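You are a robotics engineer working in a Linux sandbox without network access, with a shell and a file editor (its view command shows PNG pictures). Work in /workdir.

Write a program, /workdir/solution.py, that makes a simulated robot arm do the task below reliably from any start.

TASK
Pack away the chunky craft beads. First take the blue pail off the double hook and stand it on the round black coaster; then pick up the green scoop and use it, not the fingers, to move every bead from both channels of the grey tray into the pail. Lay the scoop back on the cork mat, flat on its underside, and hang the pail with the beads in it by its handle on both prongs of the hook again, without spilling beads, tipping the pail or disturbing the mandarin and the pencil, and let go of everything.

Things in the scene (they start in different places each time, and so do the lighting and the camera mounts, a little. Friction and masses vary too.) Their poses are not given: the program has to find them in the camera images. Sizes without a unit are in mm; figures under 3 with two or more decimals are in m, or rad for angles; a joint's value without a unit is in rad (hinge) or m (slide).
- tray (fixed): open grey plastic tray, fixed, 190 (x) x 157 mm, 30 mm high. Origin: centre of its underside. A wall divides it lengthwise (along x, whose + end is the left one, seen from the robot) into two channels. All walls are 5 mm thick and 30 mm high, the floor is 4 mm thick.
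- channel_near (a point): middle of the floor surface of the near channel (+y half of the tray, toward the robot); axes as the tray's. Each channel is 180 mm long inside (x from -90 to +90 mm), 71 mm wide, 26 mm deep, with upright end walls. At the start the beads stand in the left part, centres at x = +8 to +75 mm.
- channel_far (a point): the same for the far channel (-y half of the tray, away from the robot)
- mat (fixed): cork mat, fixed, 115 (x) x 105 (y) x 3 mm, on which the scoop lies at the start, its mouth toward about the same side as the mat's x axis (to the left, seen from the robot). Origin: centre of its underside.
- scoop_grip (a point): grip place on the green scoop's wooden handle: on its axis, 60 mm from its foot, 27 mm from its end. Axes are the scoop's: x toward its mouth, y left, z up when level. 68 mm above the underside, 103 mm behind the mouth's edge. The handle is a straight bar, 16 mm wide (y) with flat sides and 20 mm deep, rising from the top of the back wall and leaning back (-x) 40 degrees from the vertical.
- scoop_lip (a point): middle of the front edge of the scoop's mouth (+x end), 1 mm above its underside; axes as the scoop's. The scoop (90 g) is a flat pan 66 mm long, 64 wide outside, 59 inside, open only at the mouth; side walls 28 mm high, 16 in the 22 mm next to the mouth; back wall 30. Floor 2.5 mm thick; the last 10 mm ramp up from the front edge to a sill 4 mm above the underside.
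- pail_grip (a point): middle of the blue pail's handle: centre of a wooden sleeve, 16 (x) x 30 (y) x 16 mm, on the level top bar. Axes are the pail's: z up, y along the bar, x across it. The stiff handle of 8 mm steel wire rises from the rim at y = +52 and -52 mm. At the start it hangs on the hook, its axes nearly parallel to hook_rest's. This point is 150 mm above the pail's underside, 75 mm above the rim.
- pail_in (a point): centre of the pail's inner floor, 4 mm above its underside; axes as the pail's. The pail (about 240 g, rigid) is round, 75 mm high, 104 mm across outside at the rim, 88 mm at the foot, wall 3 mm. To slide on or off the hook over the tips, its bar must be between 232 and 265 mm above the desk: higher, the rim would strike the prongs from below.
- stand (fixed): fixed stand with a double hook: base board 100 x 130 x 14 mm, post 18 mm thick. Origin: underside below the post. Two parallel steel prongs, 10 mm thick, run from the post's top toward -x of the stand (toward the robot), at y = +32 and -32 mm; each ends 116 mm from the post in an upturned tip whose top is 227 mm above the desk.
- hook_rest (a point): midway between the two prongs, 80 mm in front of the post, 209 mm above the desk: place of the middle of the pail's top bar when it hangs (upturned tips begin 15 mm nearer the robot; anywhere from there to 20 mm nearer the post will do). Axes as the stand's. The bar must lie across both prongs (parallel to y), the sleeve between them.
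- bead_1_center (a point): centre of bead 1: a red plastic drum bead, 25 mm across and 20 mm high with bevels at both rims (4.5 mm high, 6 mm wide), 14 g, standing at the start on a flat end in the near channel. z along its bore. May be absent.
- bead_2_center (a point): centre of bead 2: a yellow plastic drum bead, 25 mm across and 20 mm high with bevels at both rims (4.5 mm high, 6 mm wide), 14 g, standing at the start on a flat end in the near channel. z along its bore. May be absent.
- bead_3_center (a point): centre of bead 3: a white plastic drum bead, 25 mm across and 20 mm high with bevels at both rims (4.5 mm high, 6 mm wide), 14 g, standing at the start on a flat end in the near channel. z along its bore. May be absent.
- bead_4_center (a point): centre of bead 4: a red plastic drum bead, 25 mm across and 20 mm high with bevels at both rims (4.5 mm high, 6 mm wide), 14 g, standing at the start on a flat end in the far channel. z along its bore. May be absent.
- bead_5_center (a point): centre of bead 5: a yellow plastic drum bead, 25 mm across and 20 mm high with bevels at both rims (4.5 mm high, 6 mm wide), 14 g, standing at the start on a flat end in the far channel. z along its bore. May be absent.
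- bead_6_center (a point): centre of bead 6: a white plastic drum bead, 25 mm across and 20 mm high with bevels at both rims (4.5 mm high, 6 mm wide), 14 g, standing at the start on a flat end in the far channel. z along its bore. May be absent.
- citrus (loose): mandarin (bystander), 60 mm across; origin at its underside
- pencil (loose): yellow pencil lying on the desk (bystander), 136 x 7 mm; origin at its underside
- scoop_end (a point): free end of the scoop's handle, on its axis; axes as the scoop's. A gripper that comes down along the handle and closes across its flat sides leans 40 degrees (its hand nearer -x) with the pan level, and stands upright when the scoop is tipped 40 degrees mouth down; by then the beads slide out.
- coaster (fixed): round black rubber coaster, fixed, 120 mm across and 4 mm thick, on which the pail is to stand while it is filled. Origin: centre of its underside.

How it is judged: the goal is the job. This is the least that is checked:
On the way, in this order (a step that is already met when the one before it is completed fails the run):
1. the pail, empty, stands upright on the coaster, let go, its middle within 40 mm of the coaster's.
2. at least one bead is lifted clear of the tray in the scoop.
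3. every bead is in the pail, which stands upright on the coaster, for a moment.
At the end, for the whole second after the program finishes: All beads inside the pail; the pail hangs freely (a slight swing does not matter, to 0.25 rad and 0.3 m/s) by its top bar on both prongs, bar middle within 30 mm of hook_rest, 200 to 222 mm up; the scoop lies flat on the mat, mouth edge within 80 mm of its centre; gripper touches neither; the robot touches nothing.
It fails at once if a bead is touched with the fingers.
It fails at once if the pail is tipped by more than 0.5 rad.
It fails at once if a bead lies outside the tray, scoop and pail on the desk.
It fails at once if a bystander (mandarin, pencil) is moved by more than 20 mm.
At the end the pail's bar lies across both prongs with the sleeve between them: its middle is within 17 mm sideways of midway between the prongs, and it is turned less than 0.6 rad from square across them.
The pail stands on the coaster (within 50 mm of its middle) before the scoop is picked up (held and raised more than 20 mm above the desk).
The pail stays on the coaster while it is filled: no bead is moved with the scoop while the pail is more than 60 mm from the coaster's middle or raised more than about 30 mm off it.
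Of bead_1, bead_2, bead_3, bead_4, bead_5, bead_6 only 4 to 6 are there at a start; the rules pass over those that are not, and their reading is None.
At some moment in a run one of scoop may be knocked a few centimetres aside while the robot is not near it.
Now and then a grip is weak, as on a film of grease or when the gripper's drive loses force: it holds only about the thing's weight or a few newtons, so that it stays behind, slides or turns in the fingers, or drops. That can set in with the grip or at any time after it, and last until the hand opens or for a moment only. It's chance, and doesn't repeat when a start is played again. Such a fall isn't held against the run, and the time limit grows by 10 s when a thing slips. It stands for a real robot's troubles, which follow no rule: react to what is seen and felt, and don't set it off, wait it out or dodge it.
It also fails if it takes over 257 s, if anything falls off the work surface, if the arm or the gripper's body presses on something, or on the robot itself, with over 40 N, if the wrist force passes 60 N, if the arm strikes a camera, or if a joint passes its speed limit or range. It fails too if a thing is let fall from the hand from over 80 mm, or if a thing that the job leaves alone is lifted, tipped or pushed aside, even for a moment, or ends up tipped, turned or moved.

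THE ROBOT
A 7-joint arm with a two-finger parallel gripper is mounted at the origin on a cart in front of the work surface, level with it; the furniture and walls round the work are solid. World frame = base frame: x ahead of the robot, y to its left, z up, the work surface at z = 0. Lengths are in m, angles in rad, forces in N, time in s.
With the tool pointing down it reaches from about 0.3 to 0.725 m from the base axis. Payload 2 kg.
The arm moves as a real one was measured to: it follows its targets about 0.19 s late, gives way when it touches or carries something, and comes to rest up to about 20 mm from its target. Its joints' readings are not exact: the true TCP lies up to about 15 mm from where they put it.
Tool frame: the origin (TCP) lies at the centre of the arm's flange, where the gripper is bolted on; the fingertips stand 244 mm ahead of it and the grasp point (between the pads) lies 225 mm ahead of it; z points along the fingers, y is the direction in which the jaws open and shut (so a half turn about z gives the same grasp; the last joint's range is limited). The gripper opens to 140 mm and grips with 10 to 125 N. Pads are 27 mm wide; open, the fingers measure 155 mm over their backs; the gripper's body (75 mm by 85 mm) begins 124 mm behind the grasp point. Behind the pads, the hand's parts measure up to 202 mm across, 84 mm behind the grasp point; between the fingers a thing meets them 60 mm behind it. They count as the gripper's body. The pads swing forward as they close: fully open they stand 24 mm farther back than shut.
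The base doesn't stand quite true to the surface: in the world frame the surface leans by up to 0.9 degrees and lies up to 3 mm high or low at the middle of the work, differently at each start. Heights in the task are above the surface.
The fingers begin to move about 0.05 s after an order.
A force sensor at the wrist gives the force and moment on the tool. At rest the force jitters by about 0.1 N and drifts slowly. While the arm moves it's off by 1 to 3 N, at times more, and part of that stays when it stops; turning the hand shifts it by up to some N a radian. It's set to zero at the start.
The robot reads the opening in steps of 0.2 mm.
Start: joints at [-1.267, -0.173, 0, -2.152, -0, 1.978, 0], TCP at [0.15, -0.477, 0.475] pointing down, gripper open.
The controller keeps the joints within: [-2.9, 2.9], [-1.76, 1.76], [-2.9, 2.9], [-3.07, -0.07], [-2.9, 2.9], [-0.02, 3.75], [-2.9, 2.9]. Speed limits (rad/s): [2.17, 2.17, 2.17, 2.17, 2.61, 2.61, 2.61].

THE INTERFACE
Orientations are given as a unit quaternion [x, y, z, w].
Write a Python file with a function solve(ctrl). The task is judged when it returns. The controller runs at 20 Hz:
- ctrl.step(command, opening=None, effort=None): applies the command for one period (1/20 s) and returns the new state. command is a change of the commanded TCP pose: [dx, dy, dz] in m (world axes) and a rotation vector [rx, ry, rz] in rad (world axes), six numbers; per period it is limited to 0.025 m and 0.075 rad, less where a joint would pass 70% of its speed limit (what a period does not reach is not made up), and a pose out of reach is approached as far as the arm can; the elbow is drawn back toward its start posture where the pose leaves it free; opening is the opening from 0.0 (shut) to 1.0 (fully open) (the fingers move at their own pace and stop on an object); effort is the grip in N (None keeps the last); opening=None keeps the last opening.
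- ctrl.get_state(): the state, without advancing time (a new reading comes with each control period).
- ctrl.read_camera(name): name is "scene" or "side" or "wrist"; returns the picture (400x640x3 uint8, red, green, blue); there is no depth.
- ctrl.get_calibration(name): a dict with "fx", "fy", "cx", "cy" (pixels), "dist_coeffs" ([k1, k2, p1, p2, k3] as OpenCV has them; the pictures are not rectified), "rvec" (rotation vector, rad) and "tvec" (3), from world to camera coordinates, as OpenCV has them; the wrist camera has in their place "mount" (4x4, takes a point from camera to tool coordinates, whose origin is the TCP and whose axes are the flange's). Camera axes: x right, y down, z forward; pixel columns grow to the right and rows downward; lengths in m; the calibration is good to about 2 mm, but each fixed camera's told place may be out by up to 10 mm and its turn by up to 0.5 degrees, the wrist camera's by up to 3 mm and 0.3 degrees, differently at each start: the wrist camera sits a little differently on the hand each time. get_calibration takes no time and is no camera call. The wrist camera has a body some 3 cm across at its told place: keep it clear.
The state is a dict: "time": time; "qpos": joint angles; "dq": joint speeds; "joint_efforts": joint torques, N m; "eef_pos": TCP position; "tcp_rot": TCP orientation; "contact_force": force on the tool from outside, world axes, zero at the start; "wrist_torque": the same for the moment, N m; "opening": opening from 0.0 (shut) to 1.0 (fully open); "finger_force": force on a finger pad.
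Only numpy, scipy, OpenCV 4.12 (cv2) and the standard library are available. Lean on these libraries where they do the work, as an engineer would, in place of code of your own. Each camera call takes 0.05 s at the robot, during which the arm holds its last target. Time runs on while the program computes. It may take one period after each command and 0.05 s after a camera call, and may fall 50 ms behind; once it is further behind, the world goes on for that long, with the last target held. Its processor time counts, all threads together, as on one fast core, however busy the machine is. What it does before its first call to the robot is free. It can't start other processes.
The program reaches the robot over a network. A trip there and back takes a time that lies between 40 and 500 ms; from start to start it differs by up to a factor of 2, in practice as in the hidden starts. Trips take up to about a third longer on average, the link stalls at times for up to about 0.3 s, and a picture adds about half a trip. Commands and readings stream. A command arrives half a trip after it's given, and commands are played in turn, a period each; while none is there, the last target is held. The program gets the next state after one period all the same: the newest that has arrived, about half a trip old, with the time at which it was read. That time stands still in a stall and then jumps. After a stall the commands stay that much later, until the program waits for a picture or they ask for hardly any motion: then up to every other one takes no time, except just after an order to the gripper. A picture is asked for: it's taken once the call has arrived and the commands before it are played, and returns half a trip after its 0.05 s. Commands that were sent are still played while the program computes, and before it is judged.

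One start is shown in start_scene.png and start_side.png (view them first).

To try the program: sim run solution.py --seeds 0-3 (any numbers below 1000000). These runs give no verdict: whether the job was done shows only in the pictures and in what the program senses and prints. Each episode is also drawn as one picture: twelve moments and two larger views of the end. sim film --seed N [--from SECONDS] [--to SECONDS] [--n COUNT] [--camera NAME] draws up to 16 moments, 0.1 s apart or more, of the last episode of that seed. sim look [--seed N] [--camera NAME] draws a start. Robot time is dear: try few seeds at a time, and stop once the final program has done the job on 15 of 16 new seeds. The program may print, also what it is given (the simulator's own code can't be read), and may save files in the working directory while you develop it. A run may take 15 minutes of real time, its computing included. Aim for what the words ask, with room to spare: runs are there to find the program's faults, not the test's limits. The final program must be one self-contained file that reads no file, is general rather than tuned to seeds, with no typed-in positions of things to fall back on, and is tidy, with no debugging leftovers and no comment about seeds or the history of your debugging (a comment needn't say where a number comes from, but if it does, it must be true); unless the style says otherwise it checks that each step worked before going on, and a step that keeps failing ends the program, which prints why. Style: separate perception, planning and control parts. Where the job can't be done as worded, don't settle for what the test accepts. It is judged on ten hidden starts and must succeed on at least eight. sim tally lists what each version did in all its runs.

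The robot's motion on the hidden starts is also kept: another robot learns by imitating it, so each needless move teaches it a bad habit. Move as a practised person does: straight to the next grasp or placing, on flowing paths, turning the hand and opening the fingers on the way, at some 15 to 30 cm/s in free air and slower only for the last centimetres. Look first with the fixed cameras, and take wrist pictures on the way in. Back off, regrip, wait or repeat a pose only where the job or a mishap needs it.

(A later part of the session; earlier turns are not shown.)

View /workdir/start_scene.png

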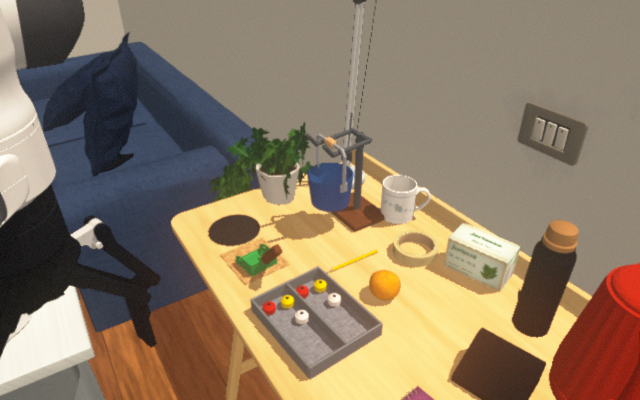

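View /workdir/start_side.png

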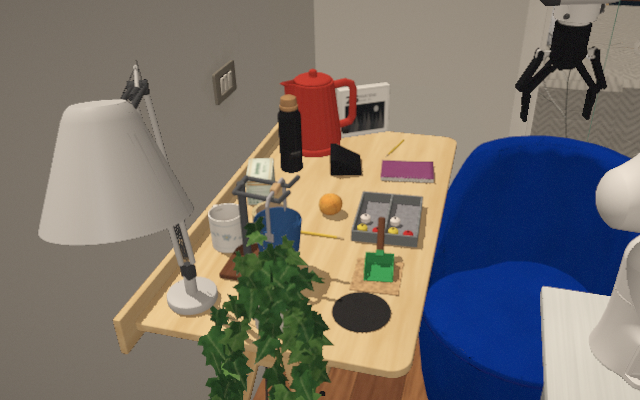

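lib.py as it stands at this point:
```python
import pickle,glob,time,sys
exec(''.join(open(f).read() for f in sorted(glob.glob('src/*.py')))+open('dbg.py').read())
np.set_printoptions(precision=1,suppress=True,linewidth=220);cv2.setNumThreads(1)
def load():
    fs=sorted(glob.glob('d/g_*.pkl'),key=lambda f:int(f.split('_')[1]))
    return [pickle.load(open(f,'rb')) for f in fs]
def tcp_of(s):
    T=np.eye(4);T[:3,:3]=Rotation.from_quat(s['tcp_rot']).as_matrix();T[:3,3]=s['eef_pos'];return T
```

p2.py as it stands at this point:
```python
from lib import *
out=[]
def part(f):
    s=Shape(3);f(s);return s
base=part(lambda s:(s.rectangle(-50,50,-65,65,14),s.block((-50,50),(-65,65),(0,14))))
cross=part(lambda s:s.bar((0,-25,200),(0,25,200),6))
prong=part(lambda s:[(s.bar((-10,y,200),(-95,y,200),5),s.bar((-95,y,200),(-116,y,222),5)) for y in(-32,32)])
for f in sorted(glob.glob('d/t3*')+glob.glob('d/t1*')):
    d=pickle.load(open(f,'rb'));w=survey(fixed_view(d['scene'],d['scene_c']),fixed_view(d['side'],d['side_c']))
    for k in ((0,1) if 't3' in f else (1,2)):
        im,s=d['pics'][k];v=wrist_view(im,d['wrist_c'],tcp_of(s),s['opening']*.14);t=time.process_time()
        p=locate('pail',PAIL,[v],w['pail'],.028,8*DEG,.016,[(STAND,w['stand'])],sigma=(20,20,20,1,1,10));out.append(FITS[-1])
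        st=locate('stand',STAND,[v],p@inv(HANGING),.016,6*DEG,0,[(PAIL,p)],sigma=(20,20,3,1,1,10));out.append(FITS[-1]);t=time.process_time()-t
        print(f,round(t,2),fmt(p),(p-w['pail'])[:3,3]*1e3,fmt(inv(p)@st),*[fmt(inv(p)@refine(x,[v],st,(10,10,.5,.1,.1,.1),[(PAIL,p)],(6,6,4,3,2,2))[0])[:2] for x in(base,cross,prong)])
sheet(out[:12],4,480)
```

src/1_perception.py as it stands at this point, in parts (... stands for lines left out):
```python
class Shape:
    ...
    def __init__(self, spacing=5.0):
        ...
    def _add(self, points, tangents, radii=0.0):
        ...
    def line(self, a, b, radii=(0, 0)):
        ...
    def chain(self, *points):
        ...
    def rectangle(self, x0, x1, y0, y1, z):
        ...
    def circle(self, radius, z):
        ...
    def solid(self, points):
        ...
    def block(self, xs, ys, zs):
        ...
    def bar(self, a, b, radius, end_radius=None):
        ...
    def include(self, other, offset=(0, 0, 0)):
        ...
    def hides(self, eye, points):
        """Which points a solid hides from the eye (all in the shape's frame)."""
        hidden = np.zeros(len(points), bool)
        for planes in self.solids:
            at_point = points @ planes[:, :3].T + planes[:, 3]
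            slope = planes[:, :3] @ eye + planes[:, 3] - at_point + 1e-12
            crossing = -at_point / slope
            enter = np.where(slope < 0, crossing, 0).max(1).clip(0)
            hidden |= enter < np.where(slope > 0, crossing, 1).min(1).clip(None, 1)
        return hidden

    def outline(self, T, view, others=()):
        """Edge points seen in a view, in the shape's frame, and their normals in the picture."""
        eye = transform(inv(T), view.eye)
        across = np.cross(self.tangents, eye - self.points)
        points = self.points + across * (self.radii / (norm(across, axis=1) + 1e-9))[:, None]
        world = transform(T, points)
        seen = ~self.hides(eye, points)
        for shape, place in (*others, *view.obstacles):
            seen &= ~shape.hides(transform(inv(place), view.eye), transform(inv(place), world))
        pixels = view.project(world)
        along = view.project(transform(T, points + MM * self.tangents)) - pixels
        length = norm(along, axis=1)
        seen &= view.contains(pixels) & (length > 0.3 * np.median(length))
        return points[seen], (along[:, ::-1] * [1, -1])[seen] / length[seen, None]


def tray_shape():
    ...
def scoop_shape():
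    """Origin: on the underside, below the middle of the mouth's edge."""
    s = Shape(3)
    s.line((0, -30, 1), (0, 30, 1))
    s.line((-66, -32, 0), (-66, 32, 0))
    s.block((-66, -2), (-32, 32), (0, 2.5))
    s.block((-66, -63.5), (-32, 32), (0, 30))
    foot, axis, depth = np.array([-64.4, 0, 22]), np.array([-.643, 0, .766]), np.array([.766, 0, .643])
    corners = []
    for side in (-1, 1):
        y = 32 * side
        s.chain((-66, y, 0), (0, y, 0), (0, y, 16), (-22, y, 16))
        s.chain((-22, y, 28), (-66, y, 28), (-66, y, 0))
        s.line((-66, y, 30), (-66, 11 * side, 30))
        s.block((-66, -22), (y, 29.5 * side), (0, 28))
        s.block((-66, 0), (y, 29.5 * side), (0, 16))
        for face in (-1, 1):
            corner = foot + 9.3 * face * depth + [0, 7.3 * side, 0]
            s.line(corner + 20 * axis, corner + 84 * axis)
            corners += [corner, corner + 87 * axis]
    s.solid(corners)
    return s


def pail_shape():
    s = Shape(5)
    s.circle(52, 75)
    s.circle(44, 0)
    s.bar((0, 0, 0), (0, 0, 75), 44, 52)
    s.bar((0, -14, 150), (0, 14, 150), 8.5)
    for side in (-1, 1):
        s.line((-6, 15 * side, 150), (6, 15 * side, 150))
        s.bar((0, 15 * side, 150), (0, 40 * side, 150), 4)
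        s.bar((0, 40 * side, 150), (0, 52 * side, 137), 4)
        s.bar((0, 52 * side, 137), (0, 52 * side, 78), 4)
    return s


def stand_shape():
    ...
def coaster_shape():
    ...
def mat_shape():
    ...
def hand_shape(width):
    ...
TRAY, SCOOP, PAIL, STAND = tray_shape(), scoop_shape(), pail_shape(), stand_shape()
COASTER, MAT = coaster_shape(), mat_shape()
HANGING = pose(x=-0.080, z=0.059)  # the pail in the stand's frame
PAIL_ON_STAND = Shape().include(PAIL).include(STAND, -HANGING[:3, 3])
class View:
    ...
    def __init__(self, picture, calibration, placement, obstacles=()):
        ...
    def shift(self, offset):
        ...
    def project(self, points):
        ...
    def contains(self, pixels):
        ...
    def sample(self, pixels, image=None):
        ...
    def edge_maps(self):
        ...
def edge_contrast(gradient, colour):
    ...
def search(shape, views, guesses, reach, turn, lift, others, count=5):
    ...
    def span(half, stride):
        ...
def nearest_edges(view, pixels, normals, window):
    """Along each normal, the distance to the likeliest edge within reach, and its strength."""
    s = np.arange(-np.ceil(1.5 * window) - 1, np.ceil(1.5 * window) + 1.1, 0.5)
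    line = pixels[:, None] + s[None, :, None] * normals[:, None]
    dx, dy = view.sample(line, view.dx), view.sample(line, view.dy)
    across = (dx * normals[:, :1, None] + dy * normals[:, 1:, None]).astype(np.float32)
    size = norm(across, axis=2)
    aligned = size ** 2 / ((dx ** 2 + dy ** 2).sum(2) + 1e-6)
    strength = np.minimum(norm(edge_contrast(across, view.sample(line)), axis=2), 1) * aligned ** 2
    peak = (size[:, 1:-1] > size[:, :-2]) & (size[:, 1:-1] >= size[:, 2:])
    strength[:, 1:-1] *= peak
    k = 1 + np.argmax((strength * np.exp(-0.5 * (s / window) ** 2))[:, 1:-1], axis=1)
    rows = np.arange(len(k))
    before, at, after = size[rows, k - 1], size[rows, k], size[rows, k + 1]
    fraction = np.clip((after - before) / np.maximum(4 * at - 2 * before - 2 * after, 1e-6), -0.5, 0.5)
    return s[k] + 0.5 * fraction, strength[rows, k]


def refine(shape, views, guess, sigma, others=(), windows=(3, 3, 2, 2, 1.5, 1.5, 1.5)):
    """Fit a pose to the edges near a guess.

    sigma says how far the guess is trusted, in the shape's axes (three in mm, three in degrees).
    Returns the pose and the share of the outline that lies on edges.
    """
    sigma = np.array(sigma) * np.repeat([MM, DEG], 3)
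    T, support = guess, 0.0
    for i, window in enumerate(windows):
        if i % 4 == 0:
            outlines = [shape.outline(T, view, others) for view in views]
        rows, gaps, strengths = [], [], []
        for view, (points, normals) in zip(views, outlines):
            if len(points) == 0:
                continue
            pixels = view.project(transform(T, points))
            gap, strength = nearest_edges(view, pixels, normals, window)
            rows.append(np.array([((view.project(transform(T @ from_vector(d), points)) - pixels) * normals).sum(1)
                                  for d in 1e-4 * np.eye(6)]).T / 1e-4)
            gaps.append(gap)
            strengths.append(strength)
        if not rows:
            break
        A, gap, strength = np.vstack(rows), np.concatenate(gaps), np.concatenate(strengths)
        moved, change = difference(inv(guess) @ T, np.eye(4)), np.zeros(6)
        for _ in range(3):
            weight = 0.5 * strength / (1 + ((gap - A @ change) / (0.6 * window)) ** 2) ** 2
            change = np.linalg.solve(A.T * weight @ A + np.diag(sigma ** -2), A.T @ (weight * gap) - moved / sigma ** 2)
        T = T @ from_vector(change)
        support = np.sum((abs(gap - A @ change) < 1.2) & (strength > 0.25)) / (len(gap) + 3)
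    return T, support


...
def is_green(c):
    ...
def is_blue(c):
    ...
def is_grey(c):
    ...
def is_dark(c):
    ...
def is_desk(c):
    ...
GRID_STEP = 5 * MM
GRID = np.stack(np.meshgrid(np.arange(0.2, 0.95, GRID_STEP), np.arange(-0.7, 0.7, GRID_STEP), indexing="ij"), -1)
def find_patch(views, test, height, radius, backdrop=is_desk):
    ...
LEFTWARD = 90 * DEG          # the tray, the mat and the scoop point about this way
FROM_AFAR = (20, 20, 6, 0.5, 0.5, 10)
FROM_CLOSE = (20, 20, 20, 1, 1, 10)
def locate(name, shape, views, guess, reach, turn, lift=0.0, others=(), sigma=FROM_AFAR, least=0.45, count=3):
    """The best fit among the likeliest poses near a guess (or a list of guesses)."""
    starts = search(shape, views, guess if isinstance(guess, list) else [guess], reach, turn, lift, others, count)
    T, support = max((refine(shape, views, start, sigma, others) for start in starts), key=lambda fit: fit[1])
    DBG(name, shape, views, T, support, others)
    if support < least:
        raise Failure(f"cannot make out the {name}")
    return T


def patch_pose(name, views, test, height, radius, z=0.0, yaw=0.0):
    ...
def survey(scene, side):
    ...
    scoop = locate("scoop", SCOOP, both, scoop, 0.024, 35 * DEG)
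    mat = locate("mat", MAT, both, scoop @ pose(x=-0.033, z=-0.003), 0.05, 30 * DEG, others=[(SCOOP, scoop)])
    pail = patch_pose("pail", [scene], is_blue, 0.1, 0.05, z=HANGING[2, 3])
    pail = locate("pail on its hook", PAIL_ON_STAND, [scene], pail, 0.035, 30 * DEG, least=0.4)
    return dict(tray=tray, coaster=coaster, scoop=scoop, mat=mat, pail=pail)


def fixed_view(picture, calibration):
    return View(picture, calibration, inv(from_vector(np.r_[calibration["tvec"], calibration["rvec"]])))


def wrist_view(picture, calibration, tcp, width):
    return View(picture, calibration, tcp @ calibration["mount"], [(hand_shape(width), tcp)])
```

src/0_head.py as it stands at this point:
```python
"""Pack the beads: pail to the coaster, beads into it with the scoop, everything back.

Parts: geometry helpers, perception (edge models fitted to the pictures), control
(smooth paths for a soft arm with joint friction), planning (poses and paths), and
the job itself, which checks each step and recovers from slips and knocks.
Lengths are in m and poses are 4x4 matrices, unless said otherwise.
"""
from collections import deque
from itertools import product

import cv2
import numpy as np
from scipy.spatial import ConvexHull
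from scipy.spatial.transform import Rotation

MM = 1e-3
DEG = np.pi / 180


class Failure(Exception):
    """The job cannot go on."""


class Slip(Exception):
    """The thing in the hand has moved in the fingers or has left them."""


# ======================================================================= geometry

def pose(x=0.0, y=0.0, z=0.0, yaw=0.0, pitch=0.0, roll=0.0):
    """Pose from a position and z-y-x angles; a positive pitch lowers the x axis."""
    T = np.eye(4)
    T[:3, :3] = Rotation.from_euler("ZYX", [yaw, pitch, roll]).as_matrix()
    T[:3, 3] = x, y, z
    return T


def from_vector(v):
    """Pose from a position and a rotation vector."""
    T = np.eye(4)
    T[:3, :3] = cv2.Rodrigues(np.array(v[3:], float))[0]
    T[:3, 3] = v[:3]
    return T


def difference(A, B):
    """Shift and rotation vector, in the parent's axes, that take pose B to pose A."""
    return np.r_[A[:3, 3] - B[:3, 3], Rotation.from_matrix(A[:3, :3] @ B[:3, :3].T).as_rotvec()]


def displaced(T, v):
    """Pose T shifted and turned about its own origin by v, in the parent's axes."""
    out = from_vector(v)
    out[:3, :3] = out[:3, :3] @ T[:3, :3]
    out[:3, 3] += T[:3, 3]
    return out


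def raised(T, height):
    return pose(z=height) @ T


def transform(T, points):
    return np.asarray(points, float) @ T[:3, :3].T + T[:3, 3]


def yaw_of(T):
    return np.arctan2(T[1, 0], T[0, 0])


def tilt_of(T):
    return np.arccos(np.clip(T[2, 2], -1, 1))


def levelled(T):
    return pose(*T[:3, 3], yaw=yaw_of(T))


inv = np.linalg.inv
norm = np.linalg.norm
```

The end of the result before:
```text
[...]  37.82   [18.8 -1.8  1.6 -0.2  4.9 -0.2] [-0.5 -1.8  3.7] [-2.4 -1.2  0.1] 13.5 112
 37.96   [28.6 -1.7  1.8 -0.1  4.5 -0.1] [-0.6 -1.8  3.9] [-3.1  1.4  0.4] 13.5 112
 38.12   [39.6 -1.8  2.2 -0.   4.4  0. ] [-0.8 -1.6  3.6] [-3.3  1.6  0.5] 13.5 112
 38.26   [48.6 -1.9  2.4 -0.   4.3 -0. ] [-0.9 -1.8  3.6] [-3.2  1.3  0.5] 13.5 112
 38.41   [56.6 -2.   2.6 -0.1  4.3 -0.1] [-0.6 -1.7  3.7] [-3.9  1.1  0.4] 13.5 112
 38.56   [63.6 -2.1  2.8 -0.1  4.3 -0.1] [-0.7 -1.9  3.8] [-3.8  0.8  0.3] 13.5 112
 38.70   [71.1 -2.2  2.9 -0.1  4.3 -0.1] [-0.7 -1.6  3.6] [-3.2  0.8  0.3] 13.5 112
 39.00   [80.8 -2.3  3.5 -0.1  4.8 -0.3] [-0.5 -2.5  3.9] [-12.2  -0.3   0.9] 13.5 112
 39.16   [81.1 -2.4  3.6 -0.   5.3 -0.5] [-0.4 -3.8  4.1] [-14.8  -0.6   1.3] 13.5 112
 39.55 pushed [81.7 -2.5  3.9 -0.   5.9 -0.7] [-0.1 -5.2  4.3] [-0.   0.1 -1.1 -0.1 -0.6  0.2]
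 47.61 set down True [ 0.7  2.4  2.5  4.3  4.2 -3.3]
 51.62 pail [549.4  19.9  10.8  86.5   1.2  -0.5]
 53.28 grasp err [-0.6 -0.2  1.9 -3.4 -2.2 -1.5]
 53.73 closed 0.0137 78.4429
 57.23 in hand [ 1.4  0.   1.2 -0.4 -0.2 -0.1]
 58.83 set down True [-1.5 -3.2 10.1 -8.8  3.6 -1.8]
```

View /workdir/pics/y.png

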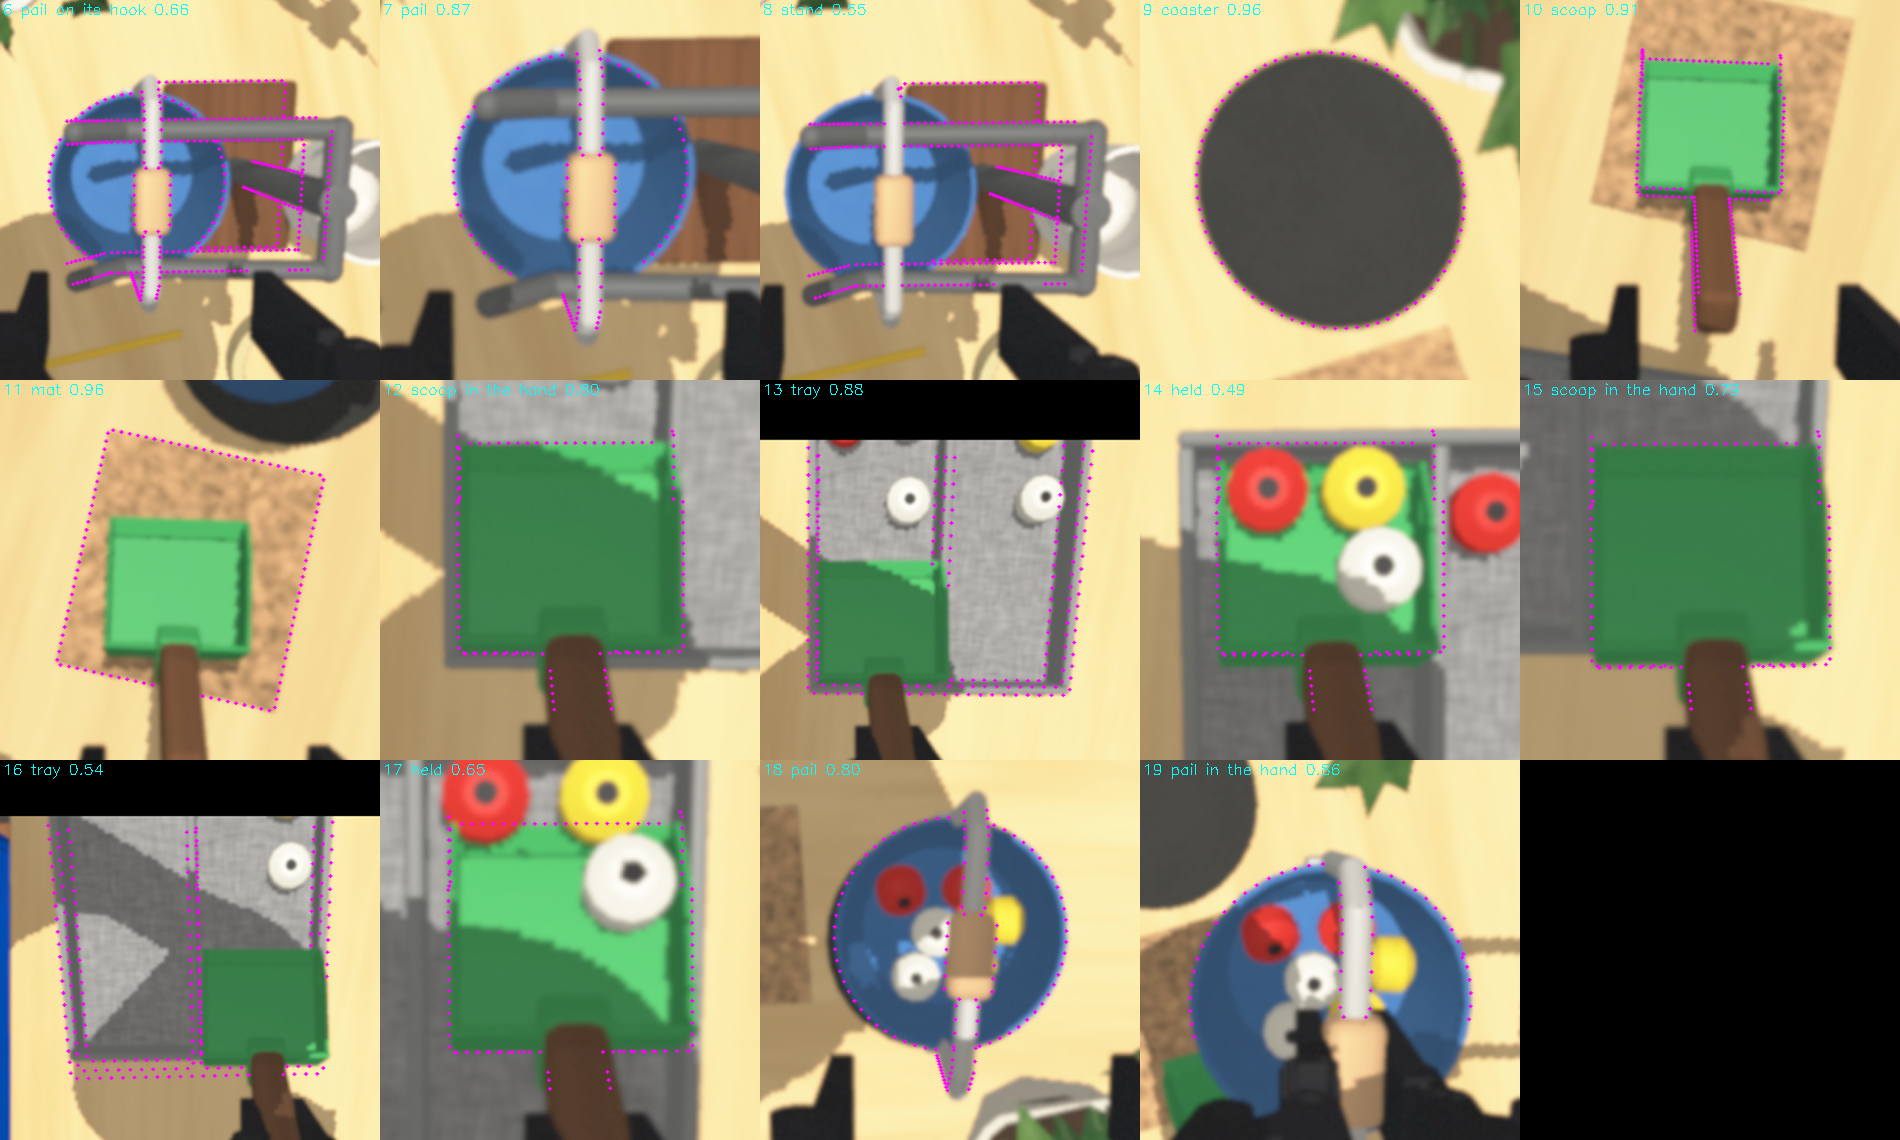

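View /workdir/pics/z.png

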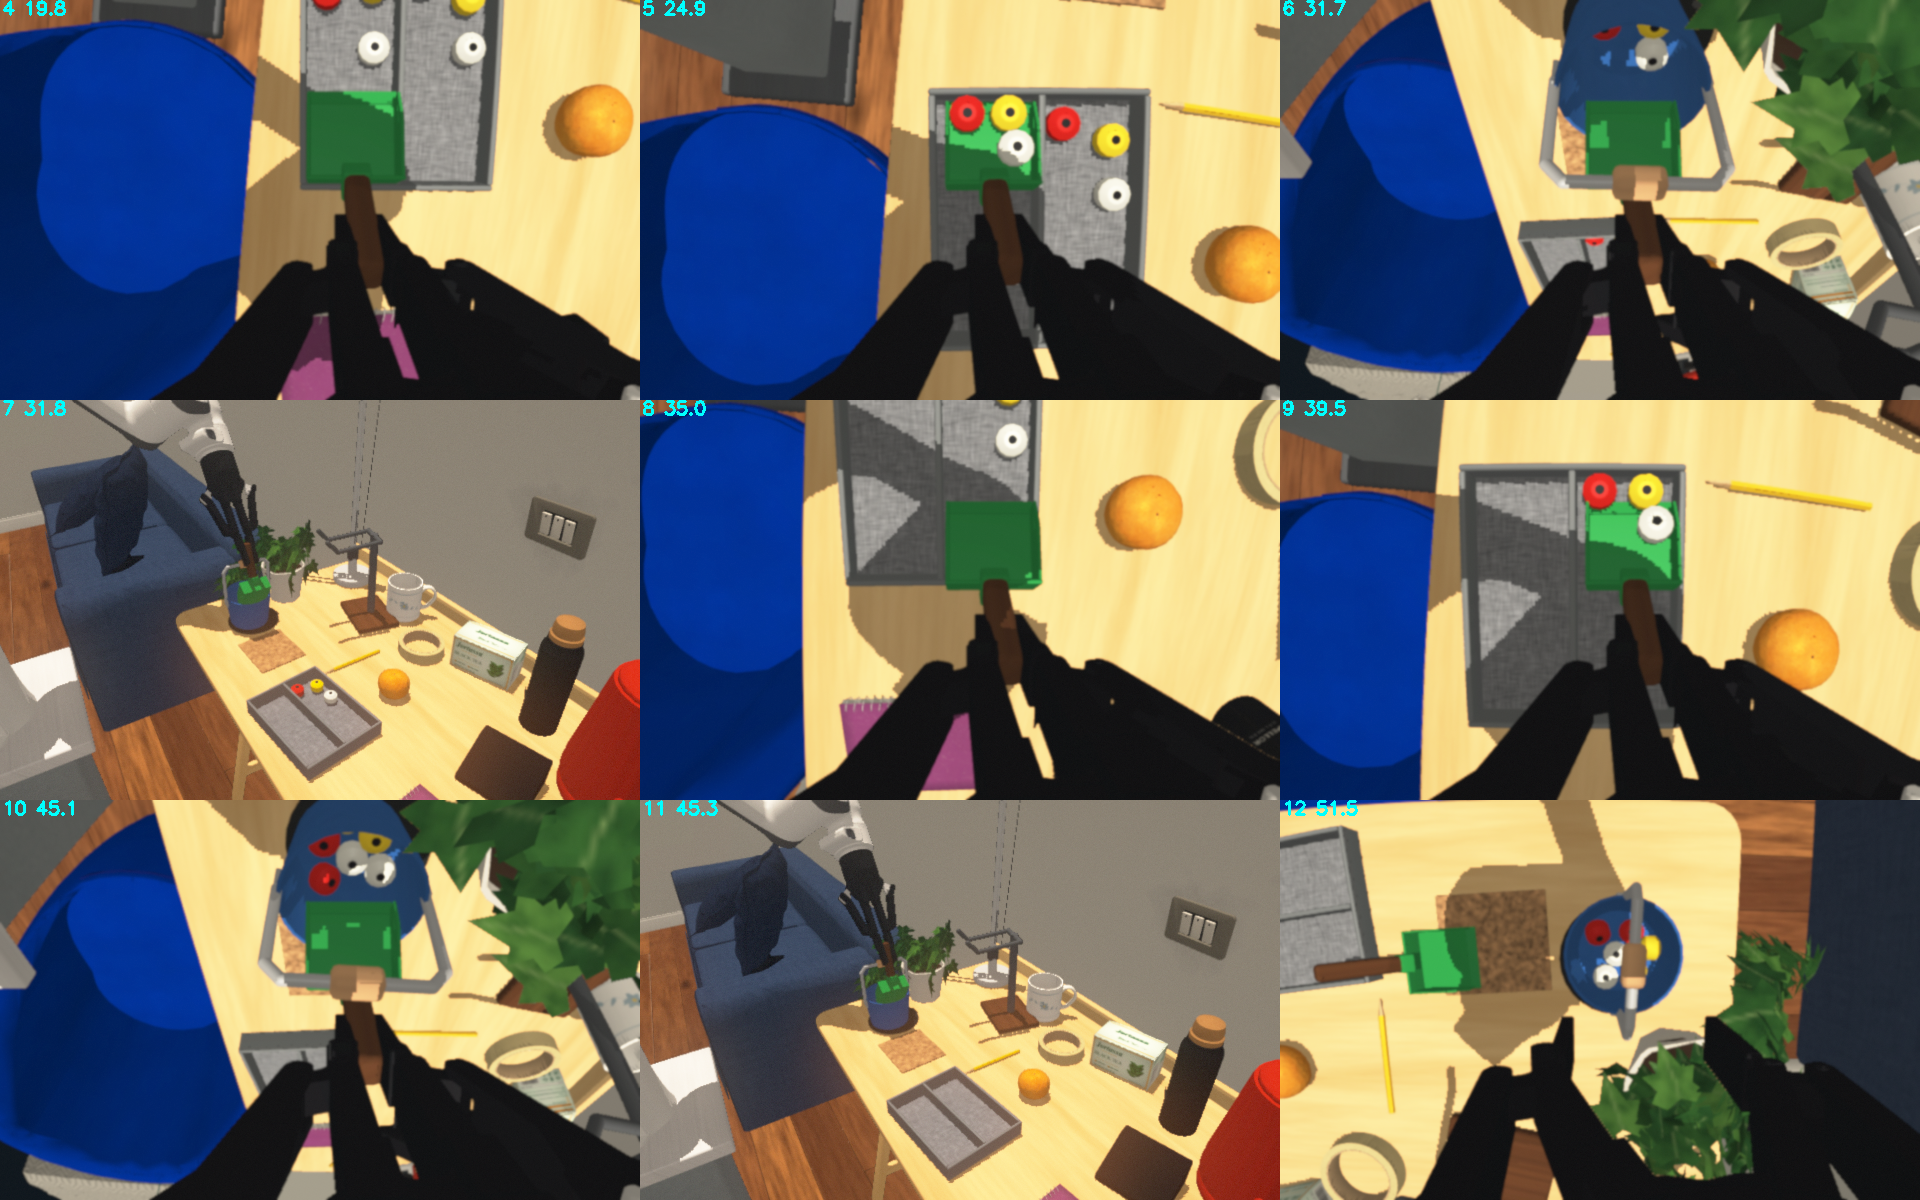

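```bash
cd /workdir; sim film --seed 0 --from 47 --to 51.5 --n 12 --camera side; cat > t4.py <<'E'
import pickle
def DBG(*a): pass
def solve(ctrl):
    j=Job(ctrl);a=j.arm;w=survey(j.fixed_view('scene'),j.fixed_view('side'));pics=[]
    s=pose(0,-.017,.006)@levelled(w['scoop']);p=pose(0.005,-.024,.006)@levelled(w['pail'])
    def snap(*T):
        a.move([(t,.25) for t in T]);a.settle();pics.append((ctrl.read_camera('wrist'),ctrl.get_state()))
    snap(s@pose(-.06,0,.15,pitch=-.2)@HAND_DOWN)
    snap(s@pose(-.05,0,.02,roll=-.6)@pose(z=.11)@HAND_DOWN)
    snap(s@pose(-.05,0,.02,roll=.75)@pose(z=.1)@HAND_DOWN)
    snap(s@pose(-.06,0,.22,pitch=-.2)@HAND_DOWN,p@pose(-.06,-.06,.2,yaw=np.pi/2,roll=.6)@pose(z=.06)@HAND_DOWN)
    pickle.dump(dict(pics=pics,c=ctrl.get_calibration('wrist'),w=w),open('d/t4.pkl','wb'))
E
cat src/*.py t4.py > r.py; sim run r.py --seeds 3; cat > p4.py <<'E'
from lib import *
d=pickle.load(open('d/t4.pkl','rb'));V=[wrist_view(im,d['c'],tcp_of(s),.14) for im,s in d['pics']];S=pose(0,-.017,.006)@d['w']['scoop']
for v in V[:3]: T=locate('s',SCOOP,[v],S,.02,.1,.012,sigma=FROM_CLOSE,least=0,count=5);print(fmt(T))
locate('p',PAIL,[V[3]],pose(0.005,-.024,.006)@d['w']['pail'],.02,.1,.012,sigma=FROM_CLOSE,least=0,count=5)
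sheet(FITS,2,800)
E
python3 p4.py
```

View /workdir/pics/z.png

```text
picture: /workdir/pics/part_0_0.png
seed 3: ran (15.23 s, 0.53 s of it while the program computed)
  peaks (forces smoothed over 0.04 s; joint_speed as a share of its limit): {'wrist_N': 9.19, 'joint_speed': 0.69}
seed 3 drawn, picture: /workdir/pics/film_36_3.png
1 run
[503.2 -78.8   2.8  91.   -0.1  -0.2]
[507.4 -71.5   5.9  91.1  -0.7  -0.8]
[503.7 -78.7   2.   91.    0.8  -1.3]
```

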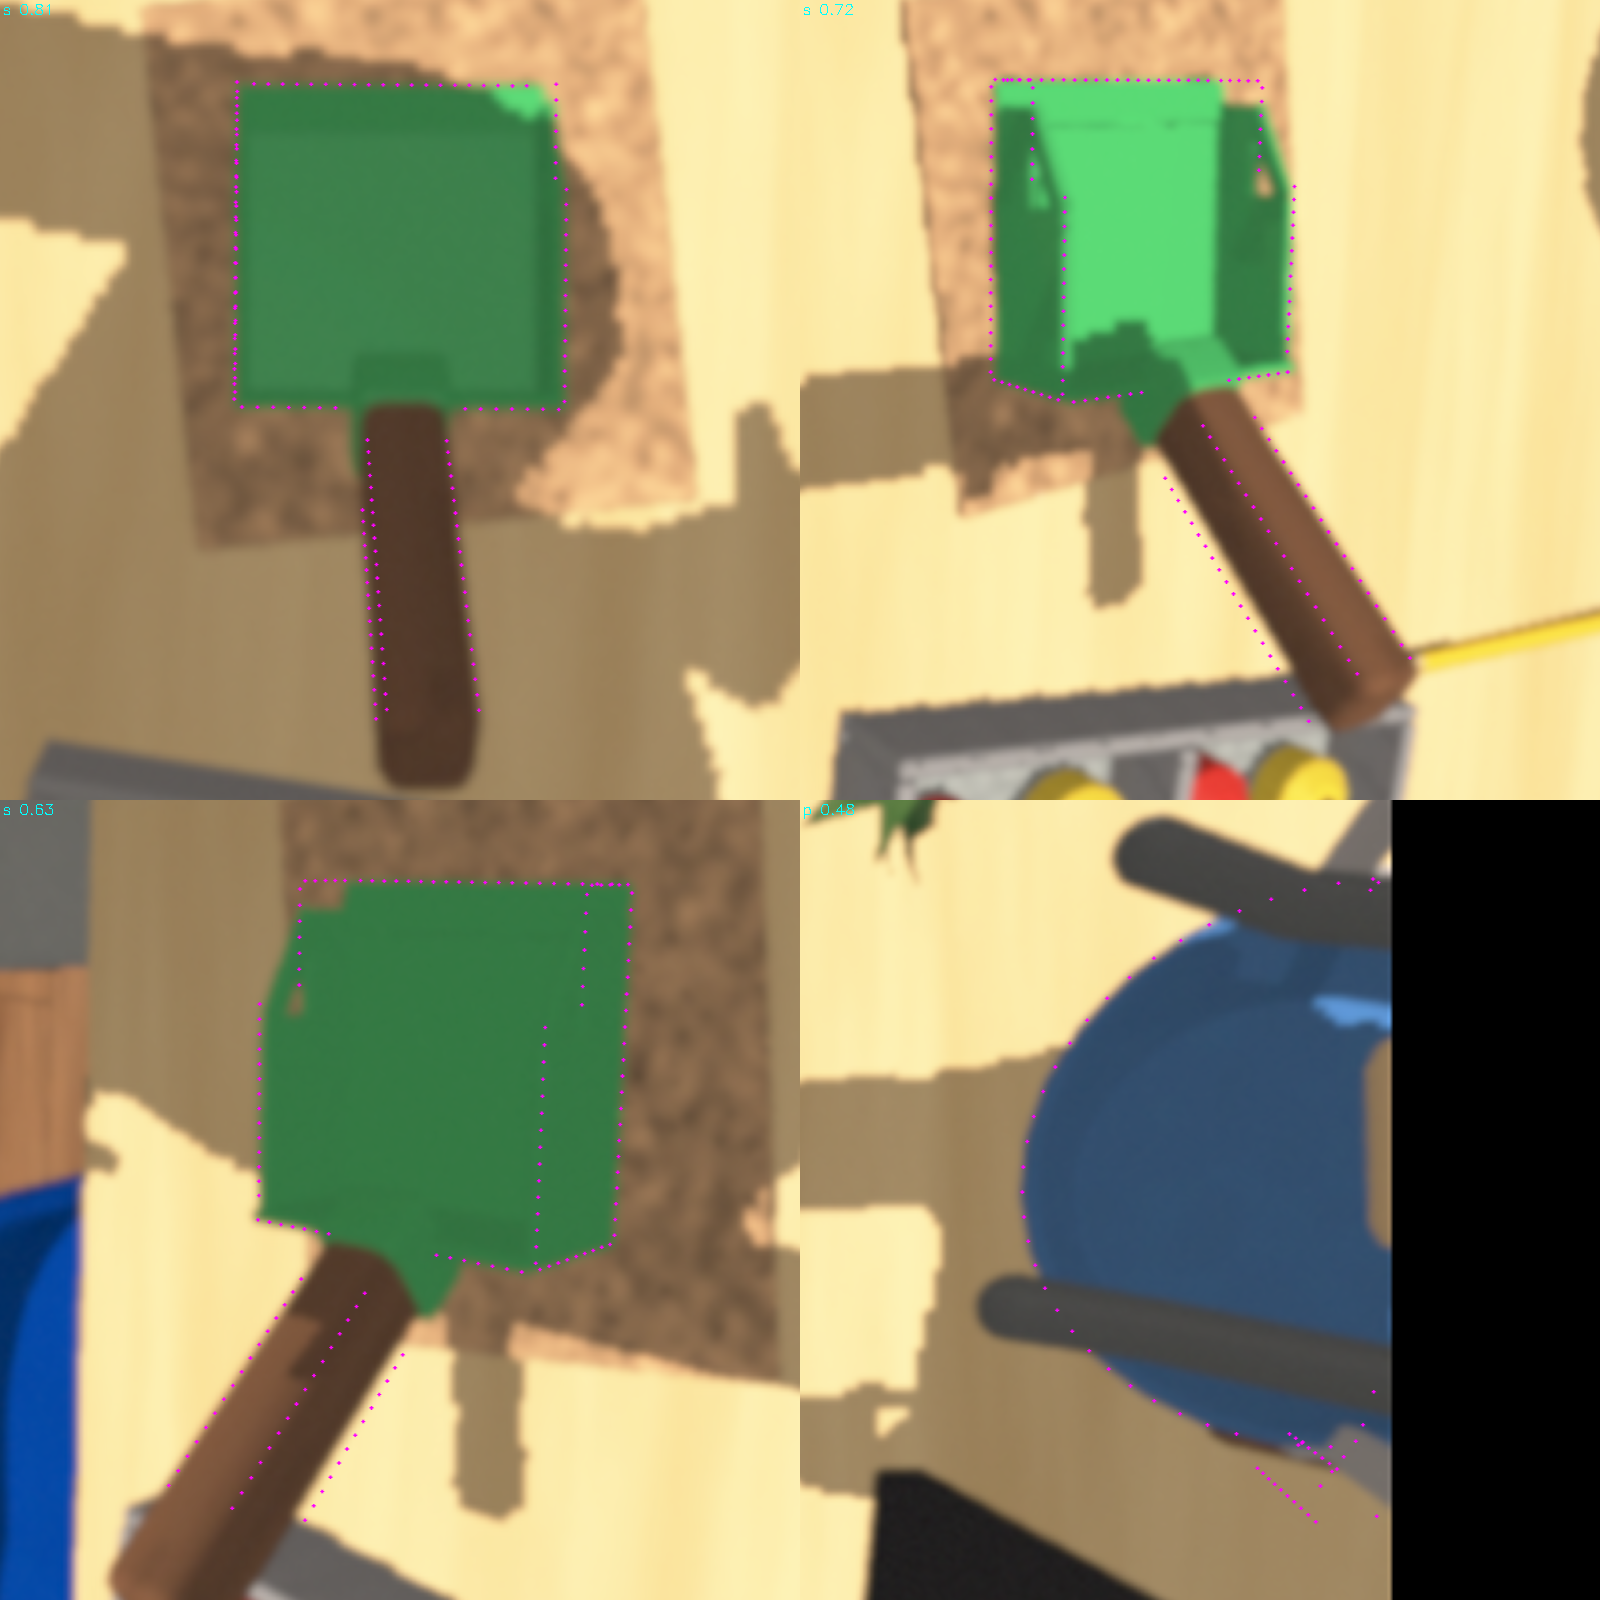

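View /workdir/pics/part_0_0.png

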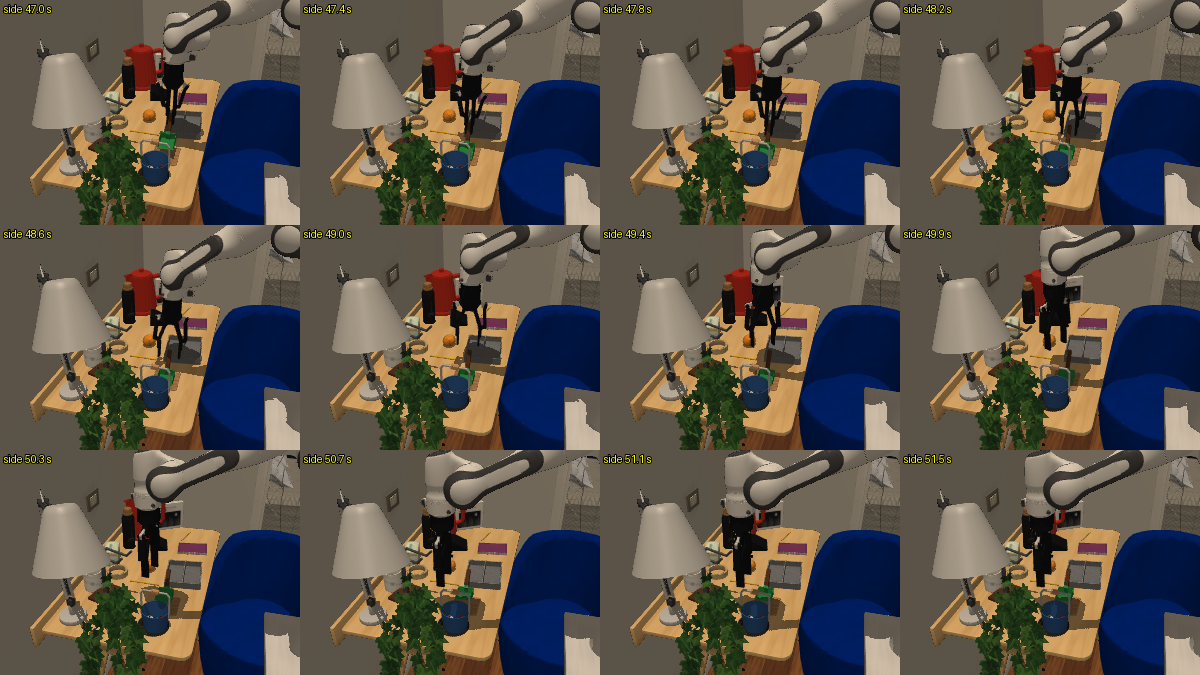

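```bash
cd /workdir; python3 - <<'E'
s=open('src/1_perception.py').read()
def rep(a,b):
    global s
    assert a in s,a
    s=s.replace(a,b)
a=s.index("    s = Shape(3)\n    s.line((0, -30, 1)");b=s.index("def pail_shape")
s=s[:a]+'''    s = Shape(3)
    s.line((0, -32, 1), (0, 32, 1))
    s.line((-66, -32, 0), (-66, 32, 0))
    s.block((-66, -2), (-32, 32), (0, 2.5))
    s.block((-66, -63.5), (-32, 32), (0, 30))
    for side in (-1, 1):
        wall = [(-6, 0), (-6, 16), (-24, 28), (-66, 28), (-66, 0)]
        s.chain(*[(x, 32 * side, z) for x, z in wall + [(0, 0)]])
        s.solid([(x, y * side, z) for x, z in wall for y in (29.5, 32)])
        s.line((-66, 32 * side, 30), (-66, 11 * side, 30))
    s.spacing = 4
    foot, axis, depth = np.array([-64.4, 0, 22]), np.array([-.643, 0, .766]), np.array([.766, 0, .643])
    corners = [foot + 6.5 * face * depth + [0, 4.5 * side, 0] for face, side in product((-1, 1), (-1, 1))]
    for corner in corners:
        s.line(corner + 20 * axis, corner + 84 * axis, (3.5, 3.5))
        s.line(corner + 20 * axis, corner + 84 * axis, (-3.5, -3.5))
    rounding = [3.5 * (np.cos(a) * depth + [0, np.sin(a), 0]) for a in np.arange(8) * np.pi / 4]
    s.solid([corner + r + length * axis for corner, r, length in product(corners, rounding, (-5, 87))])
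    return s


'''+s[b:]
rep("        hidden = np.zeros(len(points), bool)\n","        hidden = np.zeros(len(points), bool)\n")
rep("        seen = ~self.hides(eye, points)\n","        beyond = (eye - points) / norm(eye - points, axis=1, keepdims=True)\n        seen = ~self.hides(eye, points) & ((self.radii == 0) | ~self.hides(eye, points - 0.03 * beyond) | self.open)\n")
rep("seen = ~self.hides(eye, points) & ((self.radii == 0) | ~self.hides(eye, points - 0.03 * beyond) | self.open)","seen = ~self.hides(eye, points) & ~((self.radii != 0) & self.hides(eye, points - 0.006 * beyond))")
rep("strength = np.minimum(norm(edge_contrast(across, view.sample(line)), axis=2), 1) * aligned ** 2","strength = np.log1p(norm(edge_contrast(across, view.sample(line)), axis=2) * 1.7) * aligned ** 2")
rep("others=(), windows=","others=(), pivot=np.eye(4), windows=")
rep("    T, support = guess, 0.0\n","    T, support, merit = guess, 0.0, 0.0\n    to_pivot = inv(pivot)\n")
rep("T @ from_vector(d), points","T @ pivot @ from_vector(d) @ to_pivot, points")
rep("difference(inv(guess) @ T, np.eye(4))","difference(inv(guess @ pivot) @ T @ pivot, np.eye(4))")
rep("T = T @ from_vector(change)","T = T @ pivot @ from_vector(change) @ to_pivot")
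rep("weight = 0.5 * strength","weight = 0.2 * strength")
rep('''        support = np.sum((abs(gap - A @ change) < 1.2) & (strength > 0.25)) / (len(gap) + 3)
    return T, support''','''        left = abs(gap - A @ change)
        support = np.sum((left < 1.2) & (strength > 0.35)) / (len(gap) + 3)
        merit = np.sum(np.sqrt(strength) * np.exp(-0.5 * left ** 2)) / (len(gap) + 3)
    return Fit(T, support, merit)''')
rep("def refine(",'Fit = namedtuple("Fit", "pose support merit")\n\n\ndef refine(')
rep('''    T, support = max((refine(shape, views, start, sigma, others) for start in starts), key=lambda fit: fit[1])''','''    T, support, _ = max((refine(shape, views, start, sigma, others) for start in starts), key=lambda fit: fit.merit)''')
rep("def fixed_view(",'''def beads_in_tray(view, tray):
    """Bead centres (x, y in the tray's frame): round spots more coloured or brighter than the floor."""
    cell = 2 * MM
    xs, ys = np.arange(-55, 56) * cell, np.arange(-48, 49) * cell
    plane = np.stack(np.meshgrid(xs, ys, [0.019], indexing="ij"), -1)[:, :, 0]
    colour = cv2.GaussianBlur(view.sample(view.project(transform(tray, plane))), (0, 0), 1.5)
    floor = (abs(plane[..., 0]) < 0.082) & (abs(abs(plane[..., 1]) - 0.038) < 0.026)
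    light = colour.mean(2)
    warmth = (colour[..., 0] - colour[..., 2]) / (light + 30)
    coloured = (warmth - np.median(warmth[floor])) / 0.3
    ring = [np.roll(light, (round(9.5 * np.cos(a)), round(9.5 * np.sin(a))), (0, 1)) for a in np.arange(12) * np.pi / 6]
    white = np.log(light / np.sort(ring, axis=0)[8]) / 0.1
    score = np.maximum(coloured, white) * floor
    centres = []
    while score.max() > 1:
        centre = plane[np.unravel_index(score.argmax(), score.shape)]
        centres.append(np.r_[centre[:2], score.max() / 1000, white[np.unravel_index(score.argmax(), score.shape)] / 1000])
        score[norm(plane - centre, axis=2) < 0.024] = 0
    return centres


def fixed_view(''')
open('src/1_perception.py','w').write(s)
E
sed -i 's/import deque/import deque, namedtuple/' src/0_head.py
cat > p5.py <<'E'
from lib import *
for d in load():
    v=fixed_view(d['scene'],d['scene_c']);n=len(FITS);w=survey(v,fixed_view(d['side'],d['side_c']));b=np.array(beads_in_tray(v,w['tray']))*1e3
    print(' '.join('%.2f'%f[4] for f in FITS[n:]),fmt(w['pail'])[:4],len(b),[tuple(x.round(1).tolist()) for x in b if x[2]==x[3]],min([x[2] for x in b if x[2]!=x[3]]).round(1))
for f in glob.glob('d/r_*'):
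    S=pickle.load(open(f,'rb'));V=[fixed_view(im,S['cal']['scene']) for n,im,s in S['pics'] if n=='scene'];t=S['fits'][0][3]
    for v in V: print([tuple((x*1e3).round(1).tolist()) for x in beads_in_tray(v,t)])
E
OMP_NUM_THREADS=1 python3 p5.py; python3 p4.py; sed -i "s/\*\[fmt(inv(p)@refine.*)])$/)/" p2.py; python3 p2.py
```

```text
0.65 0.96 0.96 0.94 0.83 0.67 [710.  -81.6  58.5  -0.6] 9 [(16.0, 22.0, 4.9, 4.9), (10.0, -60.0, 4.7, 4.7), (74.0, -38.0, 2.5, 2.5)] 2.3
0.64 0.96 0.81 0.87 0.85 0.62 [716.8 -82.   64.1 -15.2] 6 [(20.0, -56.0, 5.2, 5.2), (20.0, 22.0, 4.2, 4.2)] 3.9
0.68 0.96 0.96 0.90 0.86 0.72 [715.8 -60.   50.7 -12.4] 6 [(18.0, 20.0, 3.5, 3.5), (12.0, -56.0, 3.3, 3.3)] 4.3
0.74 0.96 0.88 0.91 0.87 0.72 [712.2 -75.6  56.6  -9.4] 8 [(16.0, 20.0, 6.1, 6.1), (16.0, -52.0, 5.3, 5.3), (66.0, -50.0, 4.6, 4.6), (56.0, 22.0, 4.2, 4.2), (46.0, 44.0, 1.5, 1.5)] 1.1
0.71 0.96 0.76 0.92 0.86 0.64 [711.3 -75.7  54.9  -5.3] 7 [(14.0, 18.0, 4.6, 4.6), (10.0, -56.0, 3.8, 3.8), (70.0, 30.0, 1.8, 1.8)] 3.9
0.75 0.96 0.85 0.92 0.88 0.72 [713.6 -99.8  57.6  -1.1] 5 [(16.0, 20.0, 4.9, 4.9), (66.0, -22.0, 1.7, 1.7)] 3.9
0.61 0.95 0.96 0.85 0.84 0.64 [711.1 -63.9  62.2  -3. ] 6 [(16.0, -60.0, 4.2, 4.2), (22.0, 24.0, 4.2, 4.2), (70.0, -22.0, 2.0, 2.0), (74.0, 42.0, 1.0, 1.0)] 4.0
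0.74 0.96 0.96 0.90 0.91 0.77 [713.8 -98.1  53.8  -3.5] 7 [(18.0, -52.0, 4.4, 4.4), (10.0, 22.0, 4.0, 4.0), (68.0, 46.0, 2.0, 2.0)] 4.1
0.72 0.96 0.96 0.95 0.91 0.64 [719.2 -91.6  55.6   0.2] 8 [(12.0, -52.0, 3.3, 3.3), (10.0, 14.0, 3.1, 3.1), (66.0, 28.0, 2.2, 2.2), (76.0, 58.0, 1.1, 1.1)] 1.3
0.63 0.96 0.96 0.89 0.80 0.73 [715.6 -78.3  57.3  -9.2] 6 [(18.0, 22.0, 6.8, 6.8), (14.0, -60.0, 5.9, 5.9), (66.0, -50.0, 4.1, 4.1), (70.0, 38.0, 2.0, 2.0)] 4.3
0.66 0.96 0.74 0.91 0.82 0.65 [726.9 -87.   60.   -8.8] 6 [(14.0, 24.0, 4.3, 4.3), (12.0, -52.0, 4.1, 4.1)] 3.8
0.70 0.96 0.91 0.91 0.70 0.61 [698.5 -86.   54.2   2. ] 7 [(52.0, -56.0, 4.5, 4.5), (22.0, -14.0, 1.4, 1.4), (22.0, 62.0, 1.2, 1.2)] 1.6
0.69 0.96 0.95 0.92 0.74 0.75 [722.9 -93.8  50.   -2.9] 5 [(14.0, -56.0, 4.6, 4.6), (6.0, 18.0, 4.5, 4.5), (68.0, -54.0, 2.3, 2.3)] 5.5
0.69 0.96 0.96 0.90 0.78 0.71 [716.4 -85.5  53.7  -8.9] 8 [(14.0, -54.0, 4.9, 4.9), (10.0, 20.0, 4.0, 4.0), (68.0, -42.0, 2.2, 2.2)] 2.6
0.73 0.96 0.90 0.91 0.78 0.72 [713.8 -46.4  58.9  -5.2] 6 [(16.0, 28.0, 4.7, 4.7), (10.0, -50.0, 4.6, 4.6), (74.0, 60.0, 1.4, 1.4)] 3.5
0.67 0.96 0.77 0.91 0.77 0.73 [715.6 -80.6  52.   -7. ] 8 [(10.0, -58.0, 4.7, 4.7), (8.0, 20.0, 4.5, 4.5), (74.0, -14.0, 2.4, 2.4), (66.0, 22.0, 1.6, 1.6)] 1.7
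0.64 0.96 0.91 0.89 0.92 0.71 [714.7 -92.6  54.9   1. ] 7 [(14.0, 16.0, 5.2, 5.2), (10.0, -50.0, 5.2, 5.2), (68.0, 30.0, 2.1, 2.1), (70.0, -42.0, 1.9, 1.9)] 4.1
0.64 0.96 0.96 0.89 0.76 0.74 [717.9 -91.6  58.6 -10.7] 6 [(8.0, -62.0, 4.9, 4.9), (6.0, 16.0, 4.5, 4.5), (68.0, 18.0, 4.0, 4.0), (66.0, -50.0, 2.8, 2.8)] 6.0
0.71 0.96 0.96 0.93 0.90 0.72 [722.8 -69.5  58.2 -12.2] 7 [(20.0, 22.0, 4.3, 4.3), (72.0, 44.0, 1.9, 1.9), (66.0, -40.0, 1.8, 1.8)] 3.8
0.75 0.96 0.81 0.92 0.95 0.67 [698.7 -64.9  56.8 -14.2] 7 [(4.0, -54.0, 4.3, 4.3), (12.0, 20.0, 4.1, 4.1)] 2.5
0.64 0.96 0.96 0.87 0.85 0.68 [711.9 -94.1  60.3  -5.8] 5 [(8.0, 28.0, 5.9, 5.9)] 2.5
0.74 0.96 0.91 0.94 0.76 0.72 [717.7 -49.3  61.7  -6.5] 10 [(12.0, 22.0, 4.1, 4.1), (8.0, -54.0, 4.1, 4.1), (74.0, -14.0, 3.8, 3.8), (72.0, 38.0, 3.6, 3.6), (72.0, -38.0, 1.6, 1.6), (26.0, -22.0, 1.6, 1.6)] 4.1
0.62 0.96 0.96 0.95 0.71 0.73 [715.4 -63.9  61.8 -13. ] 15 [(20.0, -52.0, 6.4, 6.4), (26.0, 22.0, 5.9, 5.9), (-80.0, 36.0, 3.9, 3.9), (-50.0, 62.0, 3.0, 3.0), (-16.0, 48.0, 3.0, 3.0), (34.0, -24.0, 2.6, 2.6), (-76.0, -46.0, 2.3, 2.3), (-76.0, 60.0, 1.9, 1.9), (-58.0, 24.0, 1.8, 1.8), (2.0, -18.0, 1.6, 1.6), (-18.0, 22.0, 1.4, 1.4), (4.0, 32.0, 1.1, 1.1)] 3.5
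0.73 0.96 0.94 0.92 0.80 0.65 [698.4 -91.5  51.5  -7. ] 5 [(12.0, 20.0, 4.6, 4.6)] 3.6
[(22.0, -54.0, 5.2, 5.2), (20.0, 22.0, 4.2, 4.2), (58.0, 58.0, 4.2, -1.8), (70.0, -18.0, 4.1, -1.0), (64.0, 24.0, 3.9, 1.6), (58.0, -52.0, 3.9, 1.7)]
[(22.0, -54.0, 5.2, 5.2), (70.0, -18.0, 4.0, -0.9), (58.0, -54.0, 3.9, 1.5)]
[]
[(68.0, -62.0, 1.8, 1.8)]
[(54.0, 58.0, 6.0, -4.1), (56.0, -20.0, 5.9, -3.4), (14.0, 22.0, 4.9, 4.9), (8.0, -56.0, 4.7, 4.7), (42.0, 26.0, 4.0, -0.5), (50.0, -48.0, 4.0, -0.6), (72.0, -38.0, 2.7, 2.7), (70.0, -62.0, 2.5, -0.5), (64.0, 16.0, 2.1, 0.1)]
[(56.0, -20.0, 6.0, -3.5), (8.0, -56.0, 4.7, 4.7), (50.0, -50.0, 4.0, 0.2), (72.0, -38.0, 2.7, 2.7), (72.0, -62.0, 1.8, -0.9)]
[]
[]
[503.2 -78.6   2.1  91.2  -0.3  -0.3]
[508.  -71.6   4.8  91.8  -0.8  -0.4]
[503.5 -78.8   1.1  90.3   0.7  -1.1]
Traceback (most recent call last):
  File "/workdir/p2.py", line 12, in <module>
    p=locate('pail',PAIL,[v],w['pail'],.028,8*DEG,.016,[(STAND,w['stand'])],sigma=(20,20,20,1,1,10));out.append(FITS[-1])
                                                               ~^^^^^^^^^
KeyError: 'stand'
```

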